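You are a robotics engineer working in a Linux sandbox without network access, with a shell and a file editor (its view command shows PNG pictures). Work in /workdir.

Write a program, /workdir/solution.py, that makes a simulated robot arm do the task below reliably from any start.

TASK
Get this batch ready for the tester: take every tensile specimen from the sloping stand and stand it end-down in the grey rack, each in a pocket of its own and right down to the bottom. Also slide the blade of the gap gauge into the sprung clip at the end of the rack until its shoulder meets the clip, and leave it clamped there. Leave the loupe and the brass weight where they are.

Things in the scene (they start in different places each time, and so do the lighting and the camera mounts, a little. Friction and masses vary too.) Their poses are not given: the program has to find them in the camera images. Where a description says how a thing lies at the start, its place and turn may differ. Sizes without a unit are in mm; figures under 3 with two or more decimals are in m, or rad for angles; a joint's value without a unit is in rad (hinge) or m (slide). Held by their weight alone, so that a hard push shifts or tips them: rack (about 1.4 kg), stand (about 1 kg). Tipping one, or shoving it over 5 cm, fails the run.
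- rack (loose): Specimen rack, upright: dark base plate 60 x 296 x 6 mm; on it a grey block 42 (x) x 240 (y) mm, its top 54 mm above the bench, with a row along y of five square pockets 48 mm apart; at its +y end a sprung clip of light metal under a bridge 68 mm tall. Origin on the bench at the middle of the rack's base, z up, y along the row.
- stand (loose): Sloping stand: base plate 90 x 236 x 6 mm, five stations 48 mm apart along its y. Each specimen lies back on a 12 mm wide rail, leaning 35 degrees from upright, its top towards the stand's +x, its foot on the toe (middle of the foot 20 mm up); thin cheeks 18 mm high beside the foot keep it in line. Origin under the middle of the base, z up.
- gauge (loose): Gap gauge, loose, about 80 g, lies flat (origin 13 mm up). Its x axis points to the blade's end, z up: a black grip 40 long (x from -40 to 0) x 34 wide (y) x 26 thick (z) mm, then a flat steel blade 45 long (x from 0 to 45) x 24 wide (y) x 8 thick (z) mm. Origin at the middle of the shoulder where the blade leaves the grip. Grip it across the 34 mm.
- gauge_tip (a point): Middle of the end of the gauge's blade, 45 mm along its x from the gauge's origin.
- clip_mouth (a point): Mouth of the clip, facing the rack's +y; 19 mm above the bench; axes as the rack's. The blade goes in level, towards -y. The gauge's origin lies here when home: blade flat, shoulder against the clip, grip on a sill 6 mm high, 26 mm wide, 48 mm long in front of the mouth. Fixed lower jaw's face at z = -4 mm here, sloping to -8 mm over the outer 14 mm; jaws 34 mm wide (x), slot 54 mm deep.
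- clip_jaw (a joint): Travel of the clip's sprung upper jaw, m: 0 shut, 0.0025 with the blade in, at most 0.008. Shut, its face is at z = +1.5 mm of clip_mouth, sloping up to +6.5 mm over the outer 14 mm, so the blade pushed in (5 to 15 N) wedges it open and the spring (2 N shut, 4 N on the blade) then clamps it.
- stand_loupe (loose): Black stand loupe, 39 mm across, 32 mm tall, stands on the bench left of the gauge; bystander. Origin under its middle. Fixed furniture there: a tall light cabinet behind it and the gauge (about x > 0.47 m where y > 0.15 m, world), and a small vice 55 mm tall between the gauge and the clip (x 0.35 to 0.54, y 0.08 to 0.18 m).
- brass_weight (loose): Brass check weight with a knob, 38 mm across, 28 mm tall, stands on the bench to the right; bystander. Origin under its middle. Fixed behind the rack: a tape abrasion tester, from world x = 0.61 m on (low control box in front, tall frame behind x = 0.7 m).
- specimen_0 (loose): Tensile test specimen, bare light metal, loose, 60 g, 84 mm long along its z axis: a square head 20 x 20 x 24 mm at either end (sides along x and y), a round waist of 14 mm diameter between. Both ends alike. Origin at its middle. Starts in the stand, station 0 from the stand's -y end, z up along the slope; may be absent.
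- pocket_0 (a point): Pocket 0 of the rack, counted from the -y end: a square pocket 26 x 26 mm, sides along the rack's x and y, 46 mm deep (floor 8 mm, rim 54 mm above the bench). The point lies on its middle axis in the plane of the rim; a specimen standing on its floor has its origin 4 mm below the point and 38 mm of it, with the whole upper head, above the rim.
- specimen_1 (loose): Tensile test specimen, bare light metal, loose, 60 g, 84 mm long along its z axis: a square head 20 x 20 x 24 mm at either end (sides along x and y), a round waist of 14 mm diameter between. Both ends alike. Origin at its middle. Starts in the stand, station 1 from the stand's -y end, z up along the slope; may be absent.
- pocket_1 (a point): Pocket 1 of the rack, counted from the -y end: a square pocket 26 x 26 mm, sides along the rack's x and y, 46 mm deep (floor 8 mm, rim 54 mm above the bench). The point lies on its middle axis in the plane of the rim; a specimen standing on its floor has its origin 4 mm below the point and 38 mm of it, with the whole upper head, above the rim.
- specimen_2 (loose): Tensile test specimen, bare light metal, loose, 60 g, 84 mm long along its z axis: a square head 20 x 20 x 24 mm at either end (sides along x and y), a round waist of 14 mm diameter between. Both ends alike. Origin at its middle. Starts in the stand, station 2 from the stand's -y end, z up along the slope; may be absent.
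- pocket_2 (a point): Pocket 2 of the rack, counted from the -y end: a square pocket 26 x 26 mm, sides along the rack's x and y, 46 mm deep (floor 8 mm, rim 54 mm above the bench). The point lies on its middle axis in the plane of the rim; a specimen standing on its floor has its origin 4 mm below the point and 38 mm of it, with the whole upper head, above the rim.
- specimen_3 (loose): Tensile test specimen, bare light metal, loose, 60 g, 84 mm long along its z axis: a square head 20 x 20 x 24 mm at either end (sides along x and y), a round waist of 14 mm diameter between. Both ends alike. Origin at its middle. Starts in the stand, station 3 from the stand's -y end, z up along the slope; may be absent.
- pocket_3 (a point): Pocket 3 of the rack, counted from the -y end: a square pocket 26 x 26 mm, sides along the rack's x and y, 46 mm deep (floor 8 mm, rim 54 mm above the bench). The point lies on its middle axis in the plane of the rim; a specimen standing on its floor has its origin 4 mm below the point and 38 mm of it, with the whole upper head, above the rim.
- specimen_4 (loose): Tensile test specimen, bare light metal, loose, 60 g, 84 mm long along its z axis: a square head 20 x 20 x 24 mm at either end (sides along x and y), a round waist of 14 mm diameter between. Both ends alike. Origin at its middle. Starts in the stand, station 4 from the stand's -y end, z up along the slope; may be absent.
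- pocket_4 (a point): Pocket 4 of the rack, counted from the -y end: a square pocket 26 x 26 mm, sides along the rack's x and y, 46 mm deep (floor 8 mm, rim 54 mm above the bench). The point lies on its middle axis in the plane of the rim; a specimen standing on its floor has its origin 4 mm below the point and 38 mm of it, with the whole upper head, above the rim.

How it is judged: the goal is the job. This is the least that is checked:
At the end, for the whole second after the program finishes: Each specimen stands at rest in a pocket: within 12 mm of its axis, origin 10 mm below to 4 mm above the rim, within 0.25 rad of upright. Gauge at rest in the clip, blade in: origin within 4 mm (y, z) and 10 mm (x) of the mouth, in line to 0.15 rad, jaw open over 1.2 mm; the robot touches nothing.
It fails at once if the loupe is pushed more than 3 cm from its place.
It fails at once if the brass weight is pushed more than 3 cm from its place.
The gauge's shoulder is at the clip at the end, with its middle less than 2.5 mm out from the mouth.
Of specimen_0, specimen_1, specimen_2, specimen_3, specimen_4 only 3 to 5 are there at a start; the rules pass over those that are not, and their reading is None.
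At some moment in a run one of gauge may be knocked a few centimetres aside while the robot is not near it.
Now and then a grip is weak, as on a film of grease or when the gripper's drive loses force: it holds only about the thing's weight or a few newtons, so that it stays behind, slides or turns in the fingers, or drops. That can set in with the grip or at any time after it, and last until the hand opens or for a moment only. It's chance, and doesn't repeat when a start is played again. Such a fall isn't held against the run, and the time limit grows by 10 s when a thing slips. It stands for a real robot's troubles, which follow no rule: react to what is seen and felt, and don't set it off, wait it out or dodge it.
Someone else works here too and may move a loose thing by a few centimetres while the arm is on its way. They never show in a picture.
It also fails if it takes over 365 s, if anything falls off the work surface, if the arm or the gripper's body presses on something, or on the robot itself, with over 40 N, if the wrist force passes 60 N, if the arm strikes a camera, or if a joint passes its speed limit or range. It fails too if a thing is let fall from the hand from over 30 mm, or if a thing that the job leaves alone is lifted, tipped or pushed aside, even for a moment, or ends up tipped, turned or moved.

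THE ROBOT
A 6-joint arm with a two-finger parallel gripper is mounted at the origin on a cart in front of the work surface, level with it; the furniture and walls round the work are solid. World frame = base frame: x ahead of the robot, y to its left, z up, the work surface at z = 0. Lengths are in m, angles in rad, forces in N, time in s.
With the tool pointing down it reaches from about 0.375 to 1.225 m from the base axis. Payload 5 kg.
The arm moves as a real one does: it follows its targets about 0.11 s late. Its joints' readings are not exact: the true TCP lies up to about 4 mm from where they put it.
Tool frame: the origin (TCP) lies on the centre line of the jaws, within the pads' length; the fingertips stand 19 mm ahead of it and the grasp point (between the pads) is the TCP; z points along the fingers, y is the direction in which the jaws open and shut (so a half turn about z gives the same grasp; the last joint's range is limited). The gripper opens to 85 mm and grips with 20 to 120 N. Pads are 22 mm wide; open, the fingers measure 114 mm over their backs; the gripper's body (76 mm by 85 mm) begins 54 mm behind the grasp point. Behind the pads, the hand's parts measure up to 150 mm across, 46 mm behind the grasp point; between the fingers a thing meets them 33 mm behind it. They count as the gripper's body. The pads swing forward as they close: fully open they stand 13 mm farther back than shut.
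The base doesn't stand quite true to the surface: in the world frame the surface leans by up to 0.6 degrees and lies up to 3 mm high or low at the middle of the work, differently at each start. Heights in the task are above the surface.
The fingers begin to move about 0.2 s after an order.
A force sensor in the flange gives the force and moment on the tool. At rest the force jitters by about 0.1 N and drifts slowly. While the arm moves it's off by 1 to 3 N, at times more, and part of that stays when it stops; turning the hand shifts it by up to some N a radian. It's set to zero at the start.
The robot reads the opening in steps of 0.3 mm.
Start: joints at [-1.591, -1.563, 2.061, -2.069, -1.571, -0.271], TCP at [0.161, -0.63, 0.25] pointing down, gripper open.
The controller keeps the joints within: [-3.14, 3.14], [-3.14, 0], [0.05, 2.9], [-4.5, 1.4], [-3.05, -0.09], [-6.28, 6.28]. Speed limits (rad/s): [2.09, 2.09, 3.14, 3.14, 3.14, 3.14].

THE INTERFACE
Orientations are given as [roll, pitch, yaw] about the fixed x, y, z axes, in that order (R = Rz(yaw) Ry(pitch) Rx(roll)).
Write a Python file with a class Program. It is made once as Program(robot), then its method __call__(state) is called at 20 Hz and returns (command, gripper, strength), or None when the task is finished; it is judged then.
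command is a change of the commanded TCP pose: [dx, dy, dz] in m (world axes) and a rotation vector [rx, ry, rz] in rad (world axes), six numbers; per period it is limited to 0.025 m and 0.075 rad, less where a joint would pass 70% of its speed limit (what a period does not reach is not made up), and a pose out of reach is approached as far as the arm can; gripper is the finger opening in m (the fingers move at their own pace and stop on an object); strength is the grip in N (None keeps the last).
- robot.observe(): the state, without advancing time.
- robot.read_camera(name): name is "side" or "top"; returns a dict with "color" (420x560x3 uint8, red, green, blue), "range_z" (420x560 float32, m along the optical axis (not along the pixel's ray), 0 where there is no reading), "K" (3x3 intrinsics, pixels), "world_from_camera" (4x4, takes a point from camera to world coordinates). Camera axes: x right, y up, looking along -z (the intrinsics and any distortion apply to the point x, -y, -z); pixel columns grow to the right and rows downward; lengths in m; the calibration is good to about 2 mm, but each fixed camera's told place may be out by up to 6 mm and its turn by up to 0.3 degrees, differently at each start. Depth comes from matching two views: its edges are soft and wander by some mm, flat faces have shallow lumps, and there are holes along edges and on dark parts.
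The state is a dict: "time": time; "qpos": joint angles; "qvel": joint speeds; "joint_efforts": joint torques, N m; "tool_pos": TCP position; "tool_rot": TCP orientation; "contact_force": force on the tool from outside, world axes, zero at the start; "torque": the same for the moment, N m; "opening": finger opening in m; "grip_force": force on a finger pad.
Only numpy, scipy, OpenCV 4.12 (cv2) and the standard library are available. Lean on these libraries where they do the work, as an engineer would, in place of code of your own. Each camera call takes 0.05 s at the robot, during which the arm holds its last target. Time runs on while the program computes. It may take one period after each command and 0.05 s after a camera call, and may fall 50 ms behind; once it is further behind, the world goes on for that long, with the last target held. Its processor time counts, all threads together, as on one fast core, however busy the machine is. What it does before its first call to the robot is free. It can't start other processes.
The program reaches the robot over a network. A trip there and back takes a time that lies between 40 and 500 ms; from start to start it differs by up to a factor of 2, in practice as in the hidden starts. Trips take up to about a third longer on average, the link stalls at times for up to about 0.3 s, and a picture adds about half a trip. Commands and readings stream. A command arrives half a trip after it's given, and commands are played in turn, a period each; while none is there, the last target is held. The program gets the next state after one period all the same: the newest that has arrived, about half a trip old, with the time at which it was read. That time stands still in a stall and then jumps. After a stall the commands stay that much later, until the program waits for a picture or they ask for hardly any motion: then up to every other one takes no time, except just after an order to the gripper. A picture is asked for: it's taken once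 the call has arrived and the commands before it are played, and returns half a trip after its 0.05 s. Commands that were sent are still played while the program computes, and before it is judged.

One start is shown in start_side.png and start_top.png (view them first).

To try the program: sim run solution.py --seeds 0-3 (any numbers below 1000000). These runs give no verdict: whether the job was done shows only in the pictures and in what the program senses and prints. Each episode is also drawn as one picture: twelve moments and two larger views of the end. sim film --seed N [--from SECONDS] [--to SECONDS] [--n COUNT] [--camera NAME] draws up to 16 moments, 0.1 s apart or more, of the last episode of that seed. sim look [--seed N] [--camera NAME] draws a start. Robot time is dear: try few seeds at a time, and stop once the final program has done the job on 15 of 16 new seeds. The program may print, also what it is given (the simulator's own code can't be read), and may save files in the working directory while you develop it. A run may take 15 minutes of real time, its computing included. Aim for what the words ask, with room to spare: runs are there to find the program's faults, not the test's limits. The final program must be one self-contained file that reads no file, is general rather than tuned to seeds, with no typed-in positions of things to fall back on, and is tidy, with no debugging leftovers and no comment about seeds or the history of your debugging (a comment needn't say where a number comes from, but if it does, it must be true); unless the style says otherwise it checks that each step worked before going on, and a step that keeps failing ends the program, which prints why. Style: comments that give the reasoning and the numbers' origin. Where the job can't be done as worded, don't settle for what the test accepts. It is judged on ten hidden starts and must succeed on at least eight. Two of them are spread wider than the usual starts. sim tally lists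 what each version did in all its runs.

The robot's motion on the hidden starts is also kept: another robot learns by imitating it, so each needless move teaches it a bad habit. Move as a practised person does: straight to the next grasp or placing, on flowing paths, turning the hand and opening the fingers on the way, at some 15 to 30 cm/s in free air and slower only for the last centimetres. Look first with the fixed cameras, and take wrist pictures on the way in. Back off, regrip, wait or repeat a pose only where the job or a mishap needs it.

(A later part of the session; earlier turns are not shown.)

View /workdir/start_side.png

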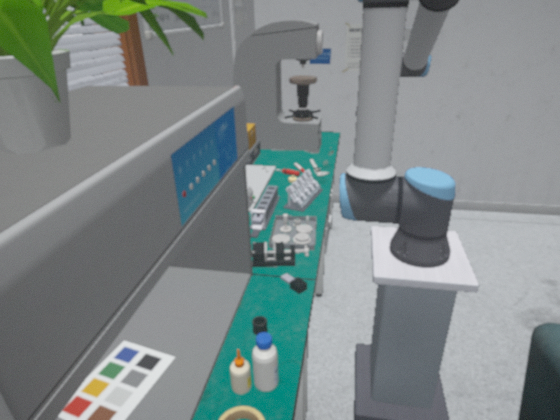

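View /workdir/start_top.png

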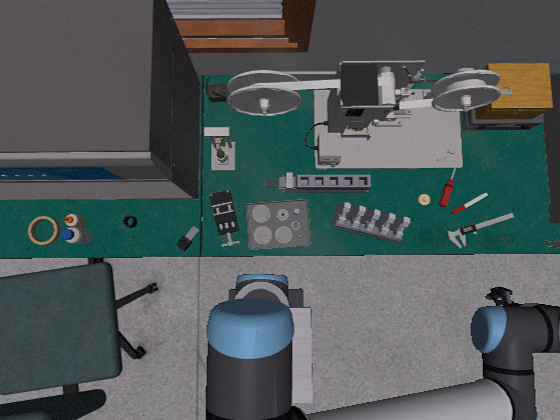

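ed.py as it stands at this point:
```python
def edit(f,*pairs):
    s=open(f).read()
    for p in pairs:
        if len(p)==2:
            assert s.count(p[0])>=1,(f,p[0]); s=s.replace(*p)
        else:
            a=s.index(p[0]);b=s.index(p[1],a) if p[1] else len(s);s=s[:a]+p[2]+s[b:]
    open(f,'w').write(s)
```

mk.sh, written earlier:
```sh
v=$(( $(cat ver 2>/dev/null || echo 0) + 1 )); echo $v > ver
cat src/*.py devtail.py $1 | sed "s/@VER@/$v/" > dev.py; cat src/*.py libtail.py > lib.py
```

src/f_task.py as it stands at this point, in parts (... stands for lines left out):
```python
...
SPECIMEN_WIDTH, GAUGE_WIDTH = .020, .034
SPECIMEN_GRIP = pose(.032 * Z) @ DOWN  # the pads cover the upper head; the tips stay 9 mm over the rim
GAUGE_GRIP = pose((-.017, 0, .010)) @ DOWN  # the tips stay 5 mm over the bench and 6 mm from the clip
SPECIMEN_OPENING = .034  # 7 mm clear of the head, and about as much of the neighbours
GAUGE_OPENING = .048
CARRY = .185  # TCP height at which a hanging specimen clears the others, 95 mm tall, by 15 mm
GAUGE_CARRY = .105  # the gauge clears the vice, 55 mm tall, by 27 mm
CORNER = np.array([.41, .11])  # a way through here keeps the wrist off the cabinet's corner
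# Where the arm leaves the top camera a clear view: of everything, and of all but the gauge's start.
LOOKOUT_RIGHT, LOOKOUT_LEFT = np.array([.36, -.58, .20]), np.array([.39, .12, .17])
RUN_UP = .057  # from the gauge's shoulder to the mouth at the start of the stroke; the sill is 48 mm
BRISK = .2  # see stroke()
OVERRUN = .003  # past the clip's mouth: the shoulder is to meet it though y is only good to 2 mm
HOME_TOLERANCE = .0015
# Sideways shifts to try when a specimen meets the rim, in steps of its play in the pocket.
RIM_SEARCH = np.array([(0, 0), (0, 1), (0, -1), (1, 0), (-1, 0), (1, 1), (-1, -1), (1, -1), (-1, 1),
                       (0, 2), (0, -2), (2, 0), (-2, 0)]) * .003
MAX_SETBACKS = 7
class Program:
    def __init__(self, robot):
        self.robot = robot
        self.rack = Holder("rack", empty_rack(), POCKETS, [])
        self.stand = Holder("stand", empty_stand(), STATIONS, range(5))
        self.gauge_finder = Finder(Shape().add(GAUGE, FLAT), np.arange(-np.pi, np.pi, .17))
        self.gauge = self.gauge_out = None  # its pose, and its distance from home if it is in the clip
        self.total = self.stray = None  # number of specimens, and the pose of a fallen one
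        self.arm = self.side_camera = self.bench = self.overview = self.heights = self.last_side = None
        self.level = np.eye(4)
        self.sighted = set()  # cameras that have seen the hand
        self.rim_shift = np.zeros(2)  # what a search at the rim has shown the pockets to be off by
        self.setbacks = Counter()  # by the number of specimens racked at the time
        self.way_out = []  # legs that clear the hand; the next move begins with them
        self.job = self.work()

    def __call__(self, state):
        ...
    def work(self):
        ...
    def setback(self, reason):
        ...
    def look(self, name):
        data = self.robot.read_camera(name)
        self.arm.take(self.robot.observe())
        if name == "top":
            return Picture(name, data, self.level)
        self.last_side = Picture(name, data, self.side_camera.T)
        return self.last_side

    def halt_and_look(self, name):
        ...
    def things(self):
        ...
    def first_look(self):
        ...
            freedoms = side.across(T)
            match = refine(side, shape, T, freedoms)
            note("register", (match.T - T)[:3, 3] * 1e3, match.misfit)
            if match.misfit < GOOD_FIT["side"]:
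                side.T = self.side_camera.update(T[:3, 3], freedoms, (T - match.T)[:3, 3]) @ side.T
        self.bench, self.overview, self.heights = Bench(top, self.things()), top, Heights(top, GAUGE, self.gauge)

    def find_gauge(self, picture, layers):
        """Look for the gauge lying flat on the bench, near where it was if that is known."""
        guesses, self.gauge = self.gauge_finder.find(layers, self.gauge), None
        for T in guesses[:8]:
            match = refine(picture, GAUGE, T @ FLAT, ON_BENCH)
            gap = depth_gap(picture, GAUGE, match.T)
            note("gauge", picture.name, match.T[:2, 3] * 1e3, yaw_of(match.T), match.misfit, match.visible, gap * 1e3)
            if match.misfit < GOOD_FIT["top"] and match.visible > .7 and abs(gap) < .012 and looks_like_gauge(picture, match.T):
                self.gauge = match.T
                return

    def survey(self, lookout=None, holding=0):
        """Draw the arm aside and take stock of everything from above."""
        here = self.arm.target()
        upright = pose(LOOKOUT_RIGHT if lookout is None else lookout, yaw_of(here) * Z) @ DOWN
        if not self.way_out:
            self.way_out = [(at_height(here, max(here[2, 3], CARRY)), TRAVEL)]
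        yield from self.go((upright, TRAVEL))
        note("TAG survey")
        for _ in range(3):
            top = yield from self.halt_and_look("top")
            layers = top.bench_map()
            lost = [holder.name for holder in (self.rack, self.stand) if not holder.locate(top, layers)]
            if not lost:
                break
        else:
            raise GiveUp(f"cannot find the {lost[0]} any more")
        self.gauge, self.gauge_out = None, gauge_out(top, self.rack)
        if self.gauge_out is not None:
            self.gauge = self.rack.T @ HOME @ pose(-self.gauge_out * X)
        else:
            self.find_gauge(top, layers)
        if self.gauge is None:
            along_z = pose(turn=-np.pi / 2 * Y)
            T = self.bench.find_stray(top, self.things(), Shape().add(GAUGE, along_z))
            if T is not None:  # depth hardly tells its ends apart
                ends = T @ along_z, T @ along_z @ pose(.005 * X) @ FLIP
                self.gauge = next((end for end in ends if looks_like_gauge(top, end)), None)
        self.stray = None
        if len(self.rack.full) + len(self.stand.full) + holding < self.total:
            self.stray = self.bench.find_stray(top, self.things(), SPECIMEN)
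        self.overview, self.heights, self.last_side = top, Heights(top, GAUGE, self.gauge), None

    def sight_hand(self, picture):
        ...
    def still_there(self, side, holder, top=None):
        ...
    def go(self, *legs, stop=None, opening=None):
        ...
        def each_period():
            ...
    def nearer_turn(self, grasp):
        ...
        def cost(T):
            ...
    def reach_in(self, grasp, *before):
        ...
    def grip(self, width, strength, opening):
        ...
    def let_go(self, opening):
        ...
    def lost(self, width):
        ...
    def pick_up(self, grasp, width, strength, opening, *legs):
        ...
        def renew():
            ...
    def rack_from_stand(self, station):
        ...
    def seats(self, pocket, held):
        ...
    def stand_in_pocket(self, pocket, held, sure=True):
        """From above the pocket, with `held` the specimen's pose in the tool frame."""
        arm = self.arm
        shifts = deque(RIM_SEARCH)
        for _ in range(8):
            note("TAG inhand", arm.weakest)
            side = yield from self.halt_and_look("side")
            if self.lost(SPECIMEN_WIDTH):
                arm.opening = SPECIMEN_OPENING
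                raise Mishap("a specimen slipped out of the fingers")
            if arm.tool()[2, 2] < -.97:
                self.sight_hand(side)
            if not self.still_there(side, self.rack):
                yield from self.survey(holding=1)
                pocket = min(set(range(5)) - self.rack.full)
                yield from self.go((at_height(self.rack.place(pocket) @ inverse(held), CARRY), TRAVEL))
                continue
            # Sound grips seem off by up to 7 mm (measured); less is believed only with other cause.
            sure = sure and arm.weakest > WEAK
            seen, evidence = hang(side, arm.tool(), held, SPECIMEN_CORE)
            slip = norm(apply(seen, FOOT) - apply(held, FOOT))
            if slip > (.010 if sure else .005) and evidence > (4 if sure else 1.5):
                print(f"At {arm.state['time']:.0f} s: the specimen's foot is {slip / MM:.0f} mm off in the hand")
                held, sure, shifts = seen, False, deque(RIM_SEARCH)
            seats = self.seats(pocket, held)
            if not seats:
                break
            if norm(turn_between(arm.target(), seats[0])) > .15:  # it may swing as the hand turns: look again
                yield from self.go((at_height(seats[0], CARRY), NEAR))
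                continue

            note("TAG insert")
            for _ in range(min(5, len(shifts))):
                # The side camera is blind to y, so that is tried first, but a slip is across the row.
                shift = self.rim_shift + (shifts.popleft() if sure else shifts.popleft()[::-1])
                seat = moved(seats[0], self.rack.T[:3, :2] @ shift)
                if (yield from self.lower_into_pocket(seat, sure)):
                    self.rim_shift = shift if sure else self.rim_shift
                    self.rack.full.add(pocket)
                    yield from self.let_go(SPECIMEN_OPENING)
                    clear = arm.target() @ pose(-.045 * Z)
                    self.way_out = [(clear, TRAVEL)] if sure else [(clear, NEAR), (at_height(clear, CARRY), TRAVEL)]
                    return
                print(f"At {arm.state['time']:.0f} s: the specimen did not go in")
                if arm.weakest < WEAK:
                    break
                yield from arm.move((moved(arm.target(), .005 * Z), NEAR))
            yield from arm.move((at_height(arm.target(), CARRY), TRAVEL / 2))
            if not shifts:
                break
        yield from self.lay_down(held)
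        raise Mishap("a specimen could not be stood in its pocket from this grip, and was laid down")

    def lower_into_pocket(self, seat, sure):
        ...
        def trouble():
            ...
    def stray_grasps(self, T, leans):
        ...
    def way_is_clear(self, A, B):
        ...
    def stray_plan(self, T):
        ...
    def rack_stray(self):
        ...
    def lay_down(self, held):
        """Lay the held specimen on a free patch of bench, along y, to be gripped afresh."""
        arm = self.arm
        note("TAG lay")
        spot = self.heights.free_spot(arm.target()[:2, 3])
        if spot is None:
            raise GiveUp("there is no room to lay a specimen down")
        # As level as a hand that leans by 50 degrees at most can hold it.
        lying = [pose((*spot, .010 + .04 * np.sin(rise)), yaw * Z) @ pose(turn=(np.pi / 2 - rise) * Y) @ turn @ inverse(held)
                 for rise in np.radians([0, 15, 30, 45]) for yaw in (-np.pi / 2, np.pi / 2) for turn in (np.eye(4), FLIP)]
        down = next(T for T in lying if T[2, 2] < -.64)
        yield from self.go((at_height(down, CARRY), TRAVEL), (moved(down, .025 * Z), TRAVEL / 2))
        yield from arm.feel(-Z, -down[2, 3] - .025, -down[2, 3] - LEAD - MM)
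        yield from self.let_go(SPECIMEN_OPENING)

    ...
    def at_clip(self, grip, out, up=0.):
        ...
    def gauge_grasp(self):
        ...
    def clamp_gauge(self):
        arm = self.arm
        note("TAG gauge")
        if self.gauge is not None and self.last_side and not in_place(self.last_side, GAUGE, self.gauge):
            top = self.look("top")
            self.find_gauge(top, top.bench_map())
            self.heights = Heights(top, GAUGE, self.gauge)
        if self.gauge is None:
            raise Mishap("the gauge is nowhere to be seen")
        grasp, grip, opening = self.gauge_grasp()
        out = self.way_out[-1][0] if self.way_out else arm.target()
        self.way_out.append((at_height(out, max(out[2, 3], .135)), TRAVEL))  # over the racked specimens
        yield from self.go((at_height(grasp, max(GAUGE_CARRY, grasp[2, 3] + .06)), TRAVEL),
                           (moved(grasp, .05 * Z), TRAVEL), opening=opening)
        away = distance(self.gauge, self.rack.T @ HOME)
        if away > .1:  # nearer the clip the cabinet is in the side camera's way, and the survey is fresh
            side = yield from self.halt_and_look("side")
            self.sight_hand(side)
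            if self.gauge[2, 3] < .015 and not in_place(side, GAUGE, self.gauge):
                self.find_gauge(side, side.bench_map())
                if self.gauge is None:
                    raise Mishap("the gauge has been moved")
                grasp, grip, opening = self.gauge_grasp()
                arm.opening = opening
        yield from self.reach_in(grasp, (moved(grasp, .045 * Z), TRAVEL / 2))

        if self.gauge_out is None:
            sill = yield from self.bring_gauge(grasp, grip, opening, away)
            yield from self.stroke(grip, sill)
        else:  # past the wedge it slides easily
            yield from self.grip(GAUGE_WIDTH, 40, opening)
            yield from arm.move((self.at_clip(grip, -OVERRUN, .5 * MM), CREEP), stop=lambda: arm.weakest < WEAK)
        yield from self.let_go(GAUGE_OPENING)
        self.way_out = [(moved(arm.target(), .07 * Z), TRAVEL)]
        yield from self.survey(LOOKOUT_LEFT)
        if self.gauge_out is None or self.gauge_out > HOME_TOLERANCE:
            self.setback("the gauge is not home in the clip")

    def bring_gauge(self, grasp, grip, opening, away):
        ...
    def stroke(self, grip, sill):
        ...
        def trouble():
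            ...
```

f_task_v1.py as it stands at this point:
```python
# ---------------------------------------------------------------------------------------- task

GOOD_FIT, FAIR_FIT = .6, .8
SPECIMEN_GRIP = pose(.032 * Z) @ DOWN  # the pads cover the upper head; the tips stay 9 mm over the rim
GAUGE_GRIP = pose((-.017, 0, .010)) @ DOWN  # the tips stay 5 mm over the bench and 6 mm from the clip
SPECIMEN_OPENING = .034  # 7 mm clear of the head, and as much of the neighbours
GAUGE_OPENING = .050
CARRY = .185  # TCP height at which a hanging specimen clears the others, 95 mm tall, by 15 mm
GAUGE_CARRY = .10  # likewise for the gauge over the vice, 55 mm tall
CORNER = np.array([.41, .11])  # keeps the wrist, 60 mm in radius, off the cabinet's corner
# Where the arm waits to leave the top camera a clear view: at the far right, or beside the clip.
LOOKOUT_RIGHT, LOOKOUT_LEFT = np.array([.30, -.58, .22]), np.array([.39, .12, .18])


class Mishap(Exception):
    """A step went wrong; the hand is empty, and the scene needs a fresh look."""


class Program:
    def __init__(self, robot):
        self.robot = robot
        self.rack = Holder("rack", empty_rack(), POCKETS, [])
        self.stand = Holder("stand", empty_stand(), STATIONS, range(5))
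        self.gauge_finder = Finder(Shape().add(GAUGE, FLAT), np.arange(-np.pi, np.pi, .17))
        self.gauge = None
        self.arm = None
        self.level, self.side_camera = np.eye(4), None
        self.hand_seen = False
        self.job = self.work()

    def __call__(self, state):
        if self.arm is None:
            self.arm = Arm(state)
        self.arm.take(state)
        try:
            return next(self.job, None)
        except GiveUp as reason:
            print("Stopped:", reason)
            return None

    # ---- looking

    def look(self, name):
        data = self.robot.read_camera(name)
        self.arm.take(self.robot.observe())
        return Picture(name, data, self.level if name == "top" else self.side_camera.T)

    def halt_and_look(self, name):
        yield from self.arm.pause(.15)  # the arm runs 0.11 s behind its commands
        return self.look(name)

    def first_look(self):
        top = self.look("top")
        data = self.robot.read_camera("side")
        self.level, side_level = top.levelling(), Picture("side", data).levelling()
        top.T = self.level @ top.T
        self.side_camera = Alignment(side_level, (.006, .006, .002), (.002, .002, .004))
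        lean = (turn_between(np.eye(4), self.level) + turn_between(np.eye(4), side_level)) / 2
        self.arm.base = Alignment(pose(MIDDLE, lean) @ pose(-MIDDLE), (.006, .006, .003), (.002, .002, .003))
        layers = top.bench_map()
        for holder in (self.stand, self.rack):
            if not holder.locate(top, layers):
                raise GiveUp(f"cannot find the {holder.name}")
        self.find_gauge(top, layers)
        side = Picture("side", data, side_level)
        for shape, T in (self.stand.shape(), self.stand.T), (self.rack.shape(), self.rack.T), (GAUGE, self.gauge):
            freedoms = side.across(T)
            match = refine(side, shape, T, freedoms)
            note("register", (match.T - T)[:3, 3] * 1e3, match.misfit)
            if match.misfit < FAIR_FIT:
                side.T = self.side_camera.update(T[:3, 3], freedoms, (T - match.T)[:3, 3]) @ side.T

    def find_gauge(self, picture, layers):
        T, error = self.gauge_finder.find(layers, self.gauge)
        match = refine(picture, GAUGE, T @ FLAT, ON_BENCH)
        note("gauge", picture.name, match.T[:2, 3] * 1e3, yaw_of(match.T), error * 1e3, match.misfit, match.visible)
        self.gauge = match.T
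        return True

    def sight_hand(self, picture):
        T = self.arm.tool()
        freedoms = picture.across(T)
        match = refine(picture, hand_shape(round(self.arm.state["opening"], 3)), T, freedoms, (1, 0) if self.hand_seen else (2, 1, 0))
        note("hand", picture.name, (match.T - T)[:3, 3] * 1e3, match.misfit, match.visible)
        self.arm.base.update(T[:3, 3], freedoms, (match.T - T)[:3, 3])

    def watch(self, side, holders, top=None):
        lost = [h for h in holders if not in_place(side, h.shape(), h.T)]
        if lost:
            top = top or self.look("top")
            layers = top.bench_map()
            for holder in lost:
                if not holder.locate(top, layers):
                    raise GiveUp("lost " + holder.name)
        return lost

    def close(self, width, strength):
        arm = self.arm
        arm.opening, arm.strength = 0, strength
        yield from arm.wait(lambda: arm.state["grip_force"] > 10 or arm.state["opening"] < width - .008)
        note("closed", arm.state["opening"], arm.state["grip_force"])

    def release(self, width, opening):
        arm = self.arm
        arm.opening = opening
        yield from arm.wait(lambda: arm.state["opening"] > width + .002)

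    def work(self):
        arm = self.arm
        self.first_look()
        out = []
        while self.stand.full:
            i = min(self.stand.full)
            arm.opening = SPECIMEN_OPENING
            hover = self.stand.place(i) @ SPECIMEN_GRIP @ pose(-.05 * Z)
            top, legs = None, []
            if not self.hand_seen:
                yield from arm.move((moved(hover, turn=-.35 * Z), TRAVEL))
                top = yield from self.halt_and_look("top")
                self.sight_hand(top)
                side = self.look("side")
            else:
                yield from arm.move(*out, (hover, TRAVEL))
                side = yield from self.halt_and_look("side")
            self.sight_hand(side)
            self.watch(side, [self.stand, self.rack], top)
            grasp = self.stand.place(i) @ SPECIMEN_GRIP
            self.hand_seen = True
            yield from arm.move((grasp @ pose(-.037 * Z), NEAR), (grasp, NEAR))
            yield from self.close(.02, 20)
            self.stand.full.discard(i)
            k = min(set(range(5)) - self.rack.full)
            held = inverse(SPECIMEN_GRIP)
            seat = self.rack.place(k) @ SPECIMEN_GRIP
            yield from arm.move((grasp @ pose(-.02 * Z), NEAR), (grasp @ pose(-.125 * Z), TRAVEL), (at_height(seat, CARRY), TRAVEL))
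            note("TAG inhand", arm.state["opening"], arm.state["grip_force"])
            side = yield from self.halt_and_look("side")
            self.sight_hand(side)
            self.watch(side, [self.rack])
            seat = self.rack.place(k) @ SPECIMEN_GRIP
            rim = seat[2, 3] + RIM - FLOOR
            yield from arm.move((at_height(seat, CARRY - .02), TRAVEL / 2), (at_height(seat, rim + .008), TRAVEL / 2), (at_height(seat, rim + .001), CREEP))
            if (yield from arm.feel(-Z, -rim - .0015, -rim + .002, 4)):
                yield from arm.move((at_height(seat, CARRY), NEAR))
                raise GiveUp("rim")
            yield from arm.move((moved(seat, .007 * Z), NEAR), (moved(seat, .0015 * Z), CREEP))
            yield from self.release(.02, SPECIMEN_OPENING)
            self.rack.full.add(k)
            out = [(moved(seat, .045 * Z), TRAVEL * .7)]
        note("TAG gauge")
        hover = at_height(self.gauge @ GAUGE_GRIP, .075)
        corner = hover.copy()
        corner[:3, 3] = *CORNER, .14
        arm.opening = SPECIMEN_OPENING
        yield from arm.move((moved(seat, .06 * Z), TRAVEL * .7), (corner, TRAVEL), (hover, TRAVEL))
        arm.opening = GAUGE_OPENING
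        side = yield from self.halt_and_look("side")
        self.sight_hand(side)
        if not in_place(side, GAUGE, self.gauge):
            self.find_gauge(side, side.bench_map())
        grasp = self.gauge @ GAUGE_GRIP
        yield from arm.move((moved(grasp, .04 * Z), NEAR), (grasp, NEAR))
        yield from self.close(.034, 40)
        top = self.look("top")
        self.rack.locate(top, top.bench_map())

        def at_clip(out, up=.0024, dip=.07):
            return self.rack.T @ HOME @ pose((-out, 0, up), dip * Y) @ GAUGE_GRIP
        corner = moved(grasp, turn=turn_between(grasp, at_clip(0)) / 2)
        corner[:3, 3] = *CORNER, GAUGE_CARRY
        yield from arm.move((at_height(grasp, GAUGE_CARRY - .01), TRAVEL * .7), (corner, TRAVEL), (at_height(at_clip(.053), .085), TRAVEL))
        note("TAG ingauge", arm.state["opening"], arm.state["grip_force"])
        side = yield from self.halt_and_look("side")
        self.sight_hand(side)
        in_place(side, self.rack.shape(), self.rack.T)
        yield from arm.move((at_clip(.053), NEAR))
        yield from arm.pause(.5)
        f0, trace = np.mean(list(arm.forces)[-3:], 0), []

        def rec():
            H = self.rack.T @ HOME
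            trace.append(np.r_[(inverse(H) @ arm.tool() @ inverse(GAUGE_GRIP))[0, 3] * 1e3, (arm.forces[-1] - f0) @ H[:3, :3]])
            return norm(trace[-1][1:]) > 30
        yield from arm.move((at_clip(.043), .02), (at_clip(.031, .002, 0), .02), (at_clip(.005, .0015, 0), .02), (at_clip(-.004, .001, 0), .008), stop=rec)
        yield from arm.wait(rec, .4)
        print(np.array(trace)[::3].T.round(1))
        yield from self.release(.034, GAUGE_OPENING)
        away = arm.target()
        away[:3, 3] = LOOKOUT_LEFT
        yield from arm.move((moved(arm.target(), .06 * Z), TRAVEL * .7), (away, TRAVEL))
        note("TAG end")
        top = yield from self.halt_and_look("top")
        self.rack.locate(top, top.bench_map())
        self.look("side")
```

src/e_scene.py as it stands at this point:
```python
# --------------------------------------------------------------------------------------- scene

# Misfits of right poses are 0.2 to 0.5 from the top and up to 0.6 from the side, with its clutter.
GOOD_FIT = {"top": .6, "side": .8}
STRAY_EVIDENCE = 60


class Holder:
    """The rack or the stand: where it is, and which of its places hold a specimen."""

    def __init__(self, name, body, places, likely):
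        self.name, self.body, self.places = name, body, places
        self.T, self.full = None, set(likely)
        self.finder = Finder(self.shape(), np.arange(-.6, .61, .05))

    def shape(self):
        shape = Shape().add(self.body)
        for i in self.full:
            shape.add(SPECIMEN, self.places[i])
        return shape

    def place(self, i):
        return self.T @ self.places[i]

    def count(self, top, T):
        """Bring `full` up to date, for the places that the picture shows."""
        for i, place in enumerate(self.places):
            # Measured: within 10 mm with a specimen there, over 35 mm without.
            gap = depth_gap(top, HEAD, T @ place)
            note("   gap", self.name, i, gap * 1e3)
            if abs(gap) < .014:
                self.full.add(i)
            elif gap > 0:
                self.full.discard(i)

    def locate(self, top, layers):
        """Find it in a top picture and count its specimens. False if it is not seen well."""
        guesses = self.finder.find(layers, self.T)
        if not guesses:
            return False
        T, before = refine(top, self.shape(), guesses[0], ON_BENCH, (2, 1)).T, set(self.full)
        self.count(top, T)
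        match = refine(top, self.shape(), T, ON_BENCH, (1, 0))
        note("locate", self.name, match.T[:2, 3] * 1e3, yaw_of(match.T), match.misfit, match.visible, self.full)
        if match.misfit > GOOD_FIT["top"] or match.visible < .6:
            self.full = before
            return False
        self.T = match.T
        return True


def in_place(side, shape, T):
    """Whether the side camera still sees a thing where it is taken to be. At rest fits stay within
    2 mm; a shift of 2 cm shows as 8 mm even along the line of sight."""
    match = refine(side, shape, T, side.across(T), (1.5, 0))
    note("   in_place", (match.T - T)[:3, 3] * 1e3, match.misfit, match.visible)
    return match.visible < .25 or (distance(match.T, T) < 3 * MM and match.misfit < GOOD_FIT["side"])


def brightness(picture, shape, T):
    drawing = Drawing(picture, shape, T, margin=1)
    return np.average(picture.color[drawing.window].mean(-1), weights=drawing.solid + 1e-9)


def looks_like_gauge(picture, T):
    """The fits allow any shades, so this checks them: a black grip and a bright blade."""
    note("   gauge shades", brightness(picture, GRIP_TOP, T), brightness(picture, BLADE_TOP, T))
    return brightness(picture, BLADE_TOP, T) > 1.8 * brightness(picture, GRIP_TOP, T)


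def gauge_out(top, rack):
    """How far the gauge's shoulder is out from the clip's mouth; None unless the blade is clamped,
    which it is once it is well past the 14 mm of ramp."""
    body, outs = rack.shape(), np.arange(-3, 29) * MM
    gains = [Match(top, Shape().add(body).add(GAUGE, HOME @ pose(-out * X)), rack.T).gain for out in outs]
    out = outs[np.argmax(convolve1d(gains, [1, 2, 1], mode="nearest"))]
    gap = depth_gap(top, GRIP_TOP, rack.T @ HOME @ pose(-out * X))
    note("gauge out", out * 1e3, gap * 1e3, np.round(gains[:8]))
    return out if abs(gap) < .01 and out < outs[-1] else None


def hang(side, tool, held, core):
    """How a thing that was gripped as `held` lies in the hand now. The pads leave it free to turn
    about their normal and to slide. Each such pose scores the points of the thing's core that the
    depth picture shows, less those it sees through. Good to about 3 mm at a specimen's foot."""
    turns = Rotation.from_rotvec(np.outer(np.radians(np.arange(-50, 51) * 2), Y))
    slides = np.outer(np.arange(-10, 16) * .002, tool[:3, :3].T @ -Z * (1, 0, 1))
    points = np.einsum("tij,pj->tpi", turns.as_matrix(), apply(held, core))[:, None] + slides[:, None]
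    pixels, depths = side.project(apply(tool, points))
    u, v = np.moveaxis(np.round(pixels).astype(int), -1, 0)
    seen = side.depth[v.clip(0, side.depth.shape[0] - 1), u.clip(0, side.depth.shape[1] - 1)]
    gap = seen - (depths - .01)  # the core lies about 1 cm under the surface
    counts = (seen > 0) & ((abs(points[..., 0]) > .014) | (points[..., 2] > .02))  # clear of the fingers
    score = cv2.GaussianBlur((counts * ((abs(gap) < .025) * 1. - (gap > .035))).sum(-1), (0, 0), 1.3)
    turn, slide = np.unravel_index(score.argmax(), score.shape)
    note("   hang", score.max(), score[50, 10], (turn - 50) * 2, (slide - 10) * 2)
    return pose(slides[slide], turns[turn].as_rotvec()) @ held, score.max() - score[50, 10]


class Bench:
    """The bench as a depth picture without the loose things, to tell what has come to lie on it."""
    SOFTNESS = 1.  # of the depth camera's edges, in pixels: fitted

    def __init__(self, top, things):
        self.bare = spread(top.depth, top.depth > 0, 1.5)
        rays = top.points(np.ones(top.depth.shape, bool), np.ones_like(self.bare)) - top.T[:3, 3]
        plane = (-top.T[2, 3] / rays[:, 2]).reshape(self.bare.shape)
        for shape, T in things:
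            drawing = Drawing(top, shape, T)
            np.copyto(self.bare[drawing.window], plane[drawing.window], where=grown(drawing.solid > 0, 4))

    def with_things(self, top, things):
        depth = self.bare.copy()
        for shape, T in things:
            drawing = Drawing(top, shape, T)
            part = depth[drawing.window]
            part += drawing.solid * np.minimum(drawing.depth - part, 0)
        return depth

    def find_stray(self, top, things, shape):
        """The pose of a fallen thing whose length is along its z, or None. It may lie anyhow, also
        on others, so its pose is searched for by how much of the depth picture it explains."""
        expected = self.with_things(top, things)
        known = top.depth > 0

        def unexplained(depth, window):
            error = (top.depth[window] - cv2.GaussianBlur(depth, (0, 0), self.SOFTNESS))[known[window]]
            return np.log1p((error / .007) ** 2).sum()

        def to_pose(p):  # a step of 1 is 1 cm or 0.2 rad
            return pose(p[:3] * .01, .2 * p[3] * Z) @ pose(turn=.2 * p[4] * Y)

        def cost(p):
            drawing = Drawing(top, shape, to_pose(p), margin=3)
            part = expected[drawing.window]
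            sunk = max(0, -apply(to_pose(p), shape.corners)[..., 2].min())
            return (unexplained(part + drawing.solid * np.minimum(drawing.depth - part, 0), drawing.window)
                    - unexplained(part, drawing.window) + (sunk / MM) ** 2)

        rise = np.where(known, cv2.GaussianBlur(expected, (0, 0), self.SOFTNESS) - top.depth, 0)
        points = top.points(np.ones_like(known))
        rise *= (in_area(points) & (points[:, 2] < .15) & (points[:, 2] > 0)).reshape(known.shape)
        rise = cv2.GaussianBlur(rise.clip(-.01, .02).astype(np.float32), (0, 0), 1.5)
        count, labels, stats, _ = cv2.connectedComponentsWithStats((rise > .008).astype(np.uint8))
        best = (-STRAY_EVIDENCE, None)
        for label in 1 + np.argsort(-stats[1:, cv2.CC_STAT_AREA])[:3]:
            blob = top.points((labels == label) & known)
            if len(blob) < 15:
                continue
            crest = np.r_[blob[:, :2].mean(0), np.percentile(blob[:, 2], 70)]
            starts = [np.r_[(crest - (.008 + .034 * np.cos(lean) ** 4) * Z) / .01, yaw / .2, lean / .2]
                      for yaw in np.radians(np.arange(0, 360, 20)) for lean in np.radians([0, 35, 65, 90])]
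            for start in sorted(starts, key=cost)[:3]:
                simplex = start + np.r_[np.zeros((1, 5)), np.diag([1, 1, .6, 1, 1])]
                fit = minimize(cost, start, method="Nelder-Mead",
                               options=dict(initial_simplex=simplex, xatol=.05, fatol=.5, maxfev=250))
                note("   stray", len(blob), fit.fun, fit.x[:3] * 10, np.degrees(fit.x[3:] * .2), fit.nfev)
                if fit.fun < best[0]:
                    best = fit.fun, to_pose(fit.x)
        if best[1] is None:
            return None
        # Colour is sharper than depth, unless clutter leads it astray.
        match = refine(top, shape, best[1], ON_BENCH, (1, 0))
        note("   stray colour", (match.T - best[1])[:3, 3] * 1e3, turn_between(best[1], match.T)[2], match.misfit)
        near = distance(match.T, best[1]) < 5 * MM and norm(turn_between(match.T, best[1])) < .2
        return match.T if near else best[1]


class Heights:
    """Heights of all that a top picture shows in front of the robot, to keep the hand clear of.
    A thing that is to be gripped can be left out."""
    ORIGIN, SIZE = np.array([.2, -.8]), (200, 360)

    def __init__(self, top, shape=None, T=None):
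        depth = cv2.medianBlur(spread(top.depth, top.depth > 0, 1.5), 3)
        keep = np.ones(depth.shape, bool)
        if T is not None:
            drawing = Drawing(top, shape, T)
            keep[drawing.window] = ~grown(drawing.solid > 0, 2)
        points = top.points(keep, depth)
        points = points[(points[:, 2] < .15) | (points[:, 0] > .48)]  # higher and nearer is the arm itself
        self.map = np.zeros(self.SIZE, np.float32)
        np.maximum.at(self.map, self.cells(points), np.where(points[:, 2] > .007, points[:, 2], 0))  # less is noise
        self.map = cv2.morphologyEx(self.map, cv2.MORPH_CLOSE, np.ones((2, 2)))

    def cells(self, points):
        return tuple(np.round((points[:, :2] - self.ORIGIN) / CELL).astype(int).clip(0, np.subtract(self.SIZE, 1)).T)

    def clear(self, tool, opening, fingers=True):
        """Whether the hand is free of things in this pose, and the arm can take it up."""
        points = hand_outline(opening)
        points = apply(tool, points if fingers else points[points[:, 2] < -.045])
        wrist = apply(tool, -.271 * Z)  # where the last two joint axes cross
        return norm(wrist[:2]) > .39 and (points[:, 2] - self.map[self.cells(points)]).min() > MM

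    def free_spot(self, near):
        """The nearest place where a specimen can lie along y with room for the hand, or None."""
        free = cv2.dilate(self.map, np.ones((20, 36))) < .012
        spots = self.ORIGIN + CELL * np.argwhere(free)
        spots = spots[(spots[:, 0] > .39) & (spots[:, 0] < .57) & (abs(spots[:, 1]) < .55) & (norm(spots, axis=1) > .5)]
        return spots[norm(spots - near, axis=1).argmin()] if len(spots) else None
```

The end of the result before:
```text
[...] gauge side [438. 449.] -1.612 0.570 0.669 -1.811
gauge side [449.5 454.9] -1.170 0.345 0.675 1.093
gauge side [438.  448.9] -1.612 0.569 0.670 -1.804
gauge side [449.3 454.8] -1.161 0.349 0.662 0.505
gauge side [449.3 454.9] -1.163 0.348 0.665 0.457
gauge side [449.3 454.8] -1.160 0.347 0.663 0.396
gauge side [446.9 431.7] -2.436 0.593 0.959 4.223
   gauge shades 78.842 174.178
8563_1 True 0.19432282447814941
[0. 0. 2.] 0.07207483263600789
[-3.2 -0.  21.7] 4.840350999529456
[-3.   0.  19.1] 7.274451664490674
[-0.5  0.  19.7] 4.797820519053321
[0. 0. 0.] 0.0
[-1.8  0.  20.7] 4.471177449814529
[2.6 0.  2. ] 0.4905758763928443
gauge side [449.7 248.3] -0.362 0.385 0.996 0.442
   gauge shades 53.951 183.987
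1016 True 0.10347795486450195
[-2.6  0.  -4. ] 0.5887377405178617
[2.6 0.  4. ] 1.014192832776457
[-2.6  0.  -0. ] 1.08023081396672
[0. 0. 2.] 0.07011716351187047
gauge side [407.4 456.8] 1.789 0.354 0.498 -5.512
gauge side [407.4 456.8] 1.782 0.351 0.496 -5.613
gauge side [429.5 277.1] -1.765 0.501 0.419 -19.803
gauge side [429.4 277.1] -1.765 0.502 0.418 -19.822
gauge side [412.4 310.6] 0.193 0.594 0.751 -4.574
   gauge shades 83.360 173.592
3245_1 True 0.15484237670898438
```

```bash
cd /workdir; python3 - <<'E'
from ed import edit
edit('src/f_task.py',
("self.heights = self.last_side = None","self.heights = None"),
("""        if name == "top":
            return Picture(name, data, self.level)
        self.last_side = Picture(name, data, self.side_camera.T)
        return self.last_side""","""        return Picture(name, data, self.level if name == "top" else self.side_camera.T)"""),
("        self.overview, self.heights, self.last_side = top, Heights(top, GAUGE, self.gauge), None","        self.overview, self.heights = top, Heights(top, GAUGE, self.gauge)"),
("    def find_gauge","    def survey",'''    def find_gauge(self, top, layers):
        """Look for the gauge lying flat on the bench, near where it was if that is known."""
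        guesses, self.gauge = self.gauge_finder.find(layers, self.gauge), None
        for T in guesses[:4]:
            match = refine(top, GAUGE, T @ FLAT, ON_BENCH)
            gap = depth_gap(top, GAUGE, match.T)
            note("gauge", match.T[:2, 3] * 1e3, yaw_of(match.T), match.misfit, match.visible, gap * 1e3)
            if match.misfit < GOOD_FIT["top"] and match.visible > .7 and abs(gap) < .008 and looks_like_gauge(top, match.T):
                self.gauge = match.T
                return

    def follow_gauge(self, top):
        """Find the gauge anew if it has been knocked aside."""
        if self.gauge is not None and self.gauge_out is None and not in_place(top, GAUGE, self.gauge, 1.5 * MM):
            self.find_gauge(top, top.bench_map())
            self.heights = Heights(top, GAUGE, self.gauge)

'''),
("""                    yield from self.let_go(SPECIMEN_OPENING)
                    clear""","""                    if not self.stand.full:  # the gauge is next; there is time to look while the fingers open
                        arm.opening = SPECIMEN_OPENING
                        yield from arm.pause(PERIOD)
                        self.follow_gauge(self.look("top"))
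                    yield from self.let_go(SPECIMEN_OPENING)
                    clear"""),
("        if self.gauge is not None and self.last_side","        if self.gauge is None:\n            raise Mishap(\"the gauge is nowhere",""),
("                self.find_gauge(side, side.bench_map())","        yield from self.reach_in(grasp, (moved(grasp, .045",'''                self.setback("the gauge has been moved")
                self.way_out = [(at_height(arm.target(), GAUGE_CARRY), TRAVEL)]
                yield from self.go((at_point(arm.target(), LOOKOUT_GAUGE), TRAVEL))
                top = yield from self.halt_and_look("top")
                self.find_gauge(top, top.bench_map())
                self.heights = Heights(top, GAUGE, self.gauge)
                return
'''),
("# Where the arm leaves","RUN_UP","""# Where the arm leaves the top camera a clear view: of everything, of all to the right of the
# vice, and of all to the left of it.
LOOKOUT_RIGHT, LOOKOUT_LEFT, LOOKOUT_GAUGE = np.array([(.36, -.58, .20), (.39, .12, .17), (.43, -.03, .14)])
"""))
edit('src/e_scene.py',("def in_place","def brightness",'''def in_place(picture, shape, T, tolerance=3 * MM):
    """Whether a camera still sees a thing where it is taken to be, as far as it can see it. From
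    the side, fits of things at rest stay within 2.3 mm, and a shift of 2 cm shows as 8 mm even
    along the line of sight."""
    match = refine(picture, shape, T, picture.across(T), (1.5, 0))
    note("   in_place", (match.T - T)[:3, 3] * 1e3, match.misfit, match.visible)
    return match.visible < .25 or (distance(match.T, T) < tolerance and match.misfit < GOOD_FIT[picture.name])


'''))
E
sh mk.sh; sim run dev.py --seeds 2,6,7,8
```

```text
seed 2: ran (95.07 s, 4.56 s of it while the program computed)
  peaks (forces smoothed over 0.04 s; joint_speed as a share of its limit): {'wrist_N': 39.1, 'joint_speed': 0.32}; upsets: ['rack was moved 19 mm at 3.5 s', 'gauge knocked at 44.7 s']
  printed:
    /workdir/logs/r9305_3.pkl
    0.3 locate stand [ 421.76 -327.61] -0.171 0.252 1.000 {0, 2, 4}
    0.3 locate rack [ 547.05 -306.16] -0.066 0.228 1.000 set()
    0.3 gauge [421.96 383.58] 0.203 0.280 1.000 1.474
    4.3 locate rack [ 563.68 -315.43] -0.067 0.276 0.921 {0}
    28.2 gauge grasp True 0 0.048
    39.1 touch True 1.830 40.536
    43.4 locate rack [ 563.55 -315.85] -0.067 0.414 1.000 {1, 2, 3}
    43.4 locate stand [ 422.06 -327.85] -0.172 0.231 1.000 set()
    43.4 gauge out 2.000 0.571 [3525. 3536. 3559. 3577. 3598. 3595. 3595. 3584.]
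    At 43 s: the gauge is not home in the clip
    43.4 gauge grasp True 0 0.048
    50.6 locate rack [ 563.16 -319.77] -0.067 0.408 1.000 {1, 2, 3}
    50.6 locate stand [ 422.   -327.85] -0.173 0.234 1.000 set()
    50.6 gauge out 2.000 2.609 [3526. 3544. 3562. 3579. 3595. 3603. 3603. 3591.]
    At 51 s: the gauge is not home in the clip
    50.6 gauge grasp True 0 0.048
    57.6 locate rack [ 562.7  -324.41] -0.066 0.429 1.000 {1, 2, 3}
    57.6 locate stand [ 422.02 -327.86] -0.172 0.232 1.000 set()
    57.6 gauge out 3.000 -0.086 [3503. 3514. 3541. 3559. 3573. 3590. 3593. 3585.]
    At 58 s: the gauge is not home in the clip
    57.6 gauge grasp True 0 0.048
    64.7 locate rack [ 562.2  -329.91] -0.065 0.421 1.000 {1, 2, 3}
    64.7 locate stand [ 422.02 -327.84] -0.173 0.230 1.000 set()
    64.7 gauge out 2.000 0.465 [3555. 3571. 3593. 3610. 3626. 3636. 3636. 3624.]
    At 65 s: the gauge is not home in the clip
    64.7 gauge grasp True 0 0.048
    71.7 locate rack [ 561.79 -334.17] -0.063 0.419 1.000 {1, 2, 3}
    71.7 locate stand [ 422.05 -327.85] -0.172 0.229 1.000 set()
    71.7 gauge out 3.000 0.609 [3493. 3517. 3539. 3548. 3558. 3574. 3567. 3566.]
    At 72 s: the gauge is not home in the clip
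    71.7 gauge grasp True 0 0.048
    79.0 locate rack [ 561.31 -339.78] -0.060 0.432 1.000 {1, 2, 3}
    79.0 locate stand [ 422.01 -327.82] -0.172 0.231 1.000 set()
    79.0 gauge out 2.000 -0.017 [3533. 3544. 3559. 3572. 3596. 3591. 3594. 3578.]
    At 79 s: the gauge is not home in the clip
    79.0 gauge grasp True 0 0.048
    86.1 locate rack [ 560.98 -344.04] -0.060 0.429 1.000 {1, 2, 3}
    86.1 locate stand [ 422.04 -327.86] -0.172 0.229 1.000 set()
    86.1 gauge out 2.000 -0.686 [3508. 3525. 3538. 3539. 3551. 3565. 3554. 3557.]
    At 86 s: the gauge is not home in the clip
    86.1 gauge grasp True 0 0.048
    93.2 locate rack [ 560.88 -346.81] -0.059 0.441 1.000 {1, 2, 3}
    93.2 locate stand [ 422.01 -327.79] -0.172 0.229 1.000 set()
    93.2 gauge out 2.000 0.995 [3527. 3547. 3566. 3581. 3605. 3609. 3610. 3599.]
    At 93 s: the gauge is not home in the clip
    Stopped: the gauge is not home in the clip, after 7 other setbacks with no progress
seed 6: ran (53.24 s, 1.7 s of it while the program computed)
  peaks (forces smoothed over 0.04 s; joint_speed as a share of its limit): {'wrist_N': 22.95, 'joint_speed': 0.3}; upsets: ['gauge knocked at 8.1 s']
  printed:
    /workdir/logs/r8563_3.pkl
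    0.3 locate stand [ 415.82 -380.26] -0.058 0.213 1.000 {0, 2, 3, 4}
    0.3 locate rack [ 555.88 -229.88] -0.017 0.185 1.000 set()
    0.3 gauge [400.97 360.01] -0.219 0.159 1.000 1.147
    36.3 gauge [402.5  410.58] 0.215 0.202 1.000 0.635
    36.5 gauge grasp True 0 0.048
    47.4 touch True 0.401 40.824
    51.4 locate rack [ 555.62 -231.85] -0.019 0.295 1.000 {0, 1, 2, 3}
    51.4 locate stand [ 416.08 -380.31] -0.059 0.173 1.000 set()
    51.4 gauge out 1.000 0.606 [3160. 3168. 3176. 3187. 3188. 3183. 3175. 3164.]
    Done: 4 specimens in the rack, the gauge in the clip.
seed 7: ran (78.41 s, 3.23 s of it while the program computed)
  peaks (forces smoothed over 0.04 s; joint_speed as a share of its limit): {'wrist_N': 21.82, 'joint_speed': 0.31}; upsets: ['gauge knocked at 12.9 s']
  printed:
    /workdir/logs/r9831_3.pkl
    0.3 locate stand [ 429.86 -384.82] 0.028 0.261 1.000 {2, 3, 4}
    0.3 locate rack [ 551.34 -300.54] -0.041 0.236 1.000 set()
    0.3 gauge [434.86 287.6 ] 0.088 0.236 1.000 0.400
    At 15 s: the fingers did not close on the thing
    17.3 locate rack [ 551.32 -300.54] -0.041 0.241 1.000 {0}
    17.3 locate stand [ 429.7  -384.12] 0.031 0.256 1.000 {3, 4}
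    17.3 gauge out 3.000 26.259 [3640. 3642. 3644. 3654. 3665. 3665. 3670. 3664.]
    17.3 gauge [379.75 310.99] 0.400 0.234 1.000 0.661
    35.3 gauge grasp True 0 0.048
    56.8 touch True 8.691 39.627
    At 57 s: the gauge may not sit true in the hand, and was put down
    59.4 locate rack [ 551.09 -300.29] -0.041 0.394 1.000 {0, 1, 2}
    59.4 locate stand [ 430.01 -384.06] 0.027 0.234 1.000 set()
    59.4 gauge out 18.000 17.207 [3511. 3521. 3533. 3542. 3538. 3531. 3535. 3539.]
    59.4 gauge [557.61 -86.27] -1.665 0.233 1.000 1.265
    59.4 gauge grasp True 0 0.048
    65.4 touch True 0.139 40.326
    69.7 locate rack [ 551.22 -305.17] -0.041 0.321 1.000 {0, 1, 2}
    69.7 locate stand [ 430.03 -384.12] 0.027 0.235 1.000 set()
    69.7 gauge out 2.000 0.989 [3731. 3755. 3776. 3779. 3788. 3798. 3794. 3790.]
    At 70 s: the gauge is not home in the clip
    69.7 gauge grasp True 0 0.048
    76.5 locate rack [ 550.74 -309.34] -0.040 0.312 1.000 {0, 1, 2}
    76.5 locate stand [ 430.01 -384.05] 0.027 0.235 1.000 set()
    76.5 gauge out 0.000 2.582 [3785. 3793. 3813. 3821. 3815. 3811. 3802. 3791.]
    Done: 3 specimens in the rack, the gauge in the clip.
seed 8: ran (168.52 s, 6.25 s of it while the program computed)
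  peaks (forces smoothed over 0.04 s; joint_speed as a share of its limit): {'wrist_N': 25.19, 'joint_speed': 0.46}; upsets: ['rack was moved 16 mm at 10.9 s', 'gauge knocked at 25.9 s']
  printed:
    /workdir/logs/r5816_3.pkl
    0.3 locate stand [ 407.19 -317.53] -0.062 0.270 1.000 {0, 1, 2}
    0.3 locate rack [ 551.02 -184.52] 0.045 0.313 1.000 set()
    0.3 gauge [433.34 243.2 ] -0.300 0.211 1.000 0.982
    At 6 s: weak grip, gripping again
    At 12 s: the specimen did not go in
    At 13 s: the specimen did not go in
    At 14 s: the specimen did not go in
    At 15 s: the specimen did not go in
    At 17 s: the specimen did not go in
    18.9 locate rack [ 560.07 -171.39] 0.045 0.284 0.717 set()
    At 20 s: the specimen did not go in
    At 27 s: weak grip, gripping again
    42.6 gauge [456.3  286.89] 0.041 0.261 1.000 1.346
    42.8 gauge grasp True 0 0.048
    51.1 locate rack [ 559.91 -171.67] 0.043 0.398 0.963 {0, 1, 2}
    57.5 touch True 0.552 39.672
    At 58 s: the gauge may not sit true in the hand, and was put down
    60.0 locate rack [ 559.94 -171.52] 0.043 0.563 0.990 {0, 1}
    60.0 locate stand [ 407.45 -317.66] -0.060 0.239 1.000 set()
    60.0 gauge out 15.000 16.503 [3505. 3510. 3515. 3518. 3516. 3520. 3518. 3521.]
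    60.0 gauge [549.71  39.37] -1.566 0.374 1.000 0.474
    60.0 plan [ 560.8  -199.55   82.39] [-0.14  0.02 -0.99] 2
    At 75 s: the specimen's foot is 10 mm off in the hand
    At 78 s: the specimen did not go in
    85.0 gauge grasp True 0 0.048
    91.5 touch True 0.155 40.144
    95.4 locate rack [ 560.35 -175.02] 0.046 0.500 1.000 {0, 2}
    95.4 locate stand [ 407.44 -317.63] -0.060 0.243 1.000 set()
    95.4 gauge out 2.000 -1.604 [3672. 3685. 3708. 3722. 3730. 3740. 3737. 3729.]
    At 95 s: the gauge is not home in the clip
    95.4 plan [ 563.8  -251.59   75.81] [ 0. -0. -1.] 1
    116.5 gauge grasp True 0 0.048
    124.0 locate rack [ 560.16 -179.81] 0.046 0.441 1.000 {0, 1, 2}
    124.0 locate stand [ 407.49 -317.62] -0.060 0.241 1.000 set()
    124.0 gauge out 2.000 -2.356 [3812. 3820. 3834. 3848. 3854. 3854. 3849. 3836.]
    At 124 s: the gauge is not home in the clip
    124.0 gauge grasp True 0 0.048
    130.1 locate rack [ 560.29 -184.29] 0.046 0.460 0.990 {0, 1}
    130.1 locate stand [ 407.48 -317.63] -0.060 0.241 1.000 set()
    130.1 gauge out 2.000 -2.648 [3720. 3737. 3753. 3769. 3783. 3789. 3777. 3763.]
    At 130 s: the gauge is not home in the clip
    130.1 plan [ 561.45 -211.67   77.43] [ 0. -0. -1.] 2
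    At 147 s: the specimen did not go in
    153.1 gauge grasp True 0 0.048
    160.4 locate rack [ 560.11 -188.61] 0.047 0.432 1.000 {0, 1, 2}
    160.4 locate stand [ 407.47 -317.61] -0.060 0.239 1.000 set()
    160.4 gauge out 2.000 -3.555 [3835. 3849. 3868. 3884. 3892. 3898. 3884. 3870.]
    At 160 s: the gauge is not home in the clip
    160.4 gauge grasp True 0 0.048
    166.7 locate rack [ 560.23 -193.66] 0.048 0.418 1.000 {0, 1, 2}
    166.7 locate stand [ 407.46 -317.62] -0.060 0.243 1.000 set()
    166.7 gauge out 1.000 -2.472 [3858. 3873. 3885. 3900. 3908. 3904. 3892. 3880.]
    Done: 3 specimens in the rack, the gauge in the clip.
seed 2 drawn, picture: /workdir/pics/film_29_2.png
seed 6 drawn, picture: /workdir/pics/film_29_6.png
seed 7 drawn, picture: /workdir/pics/film_29_7.png
seed 8 drawn, picture: /workdir/pics/film_29_8.png
4 run
```

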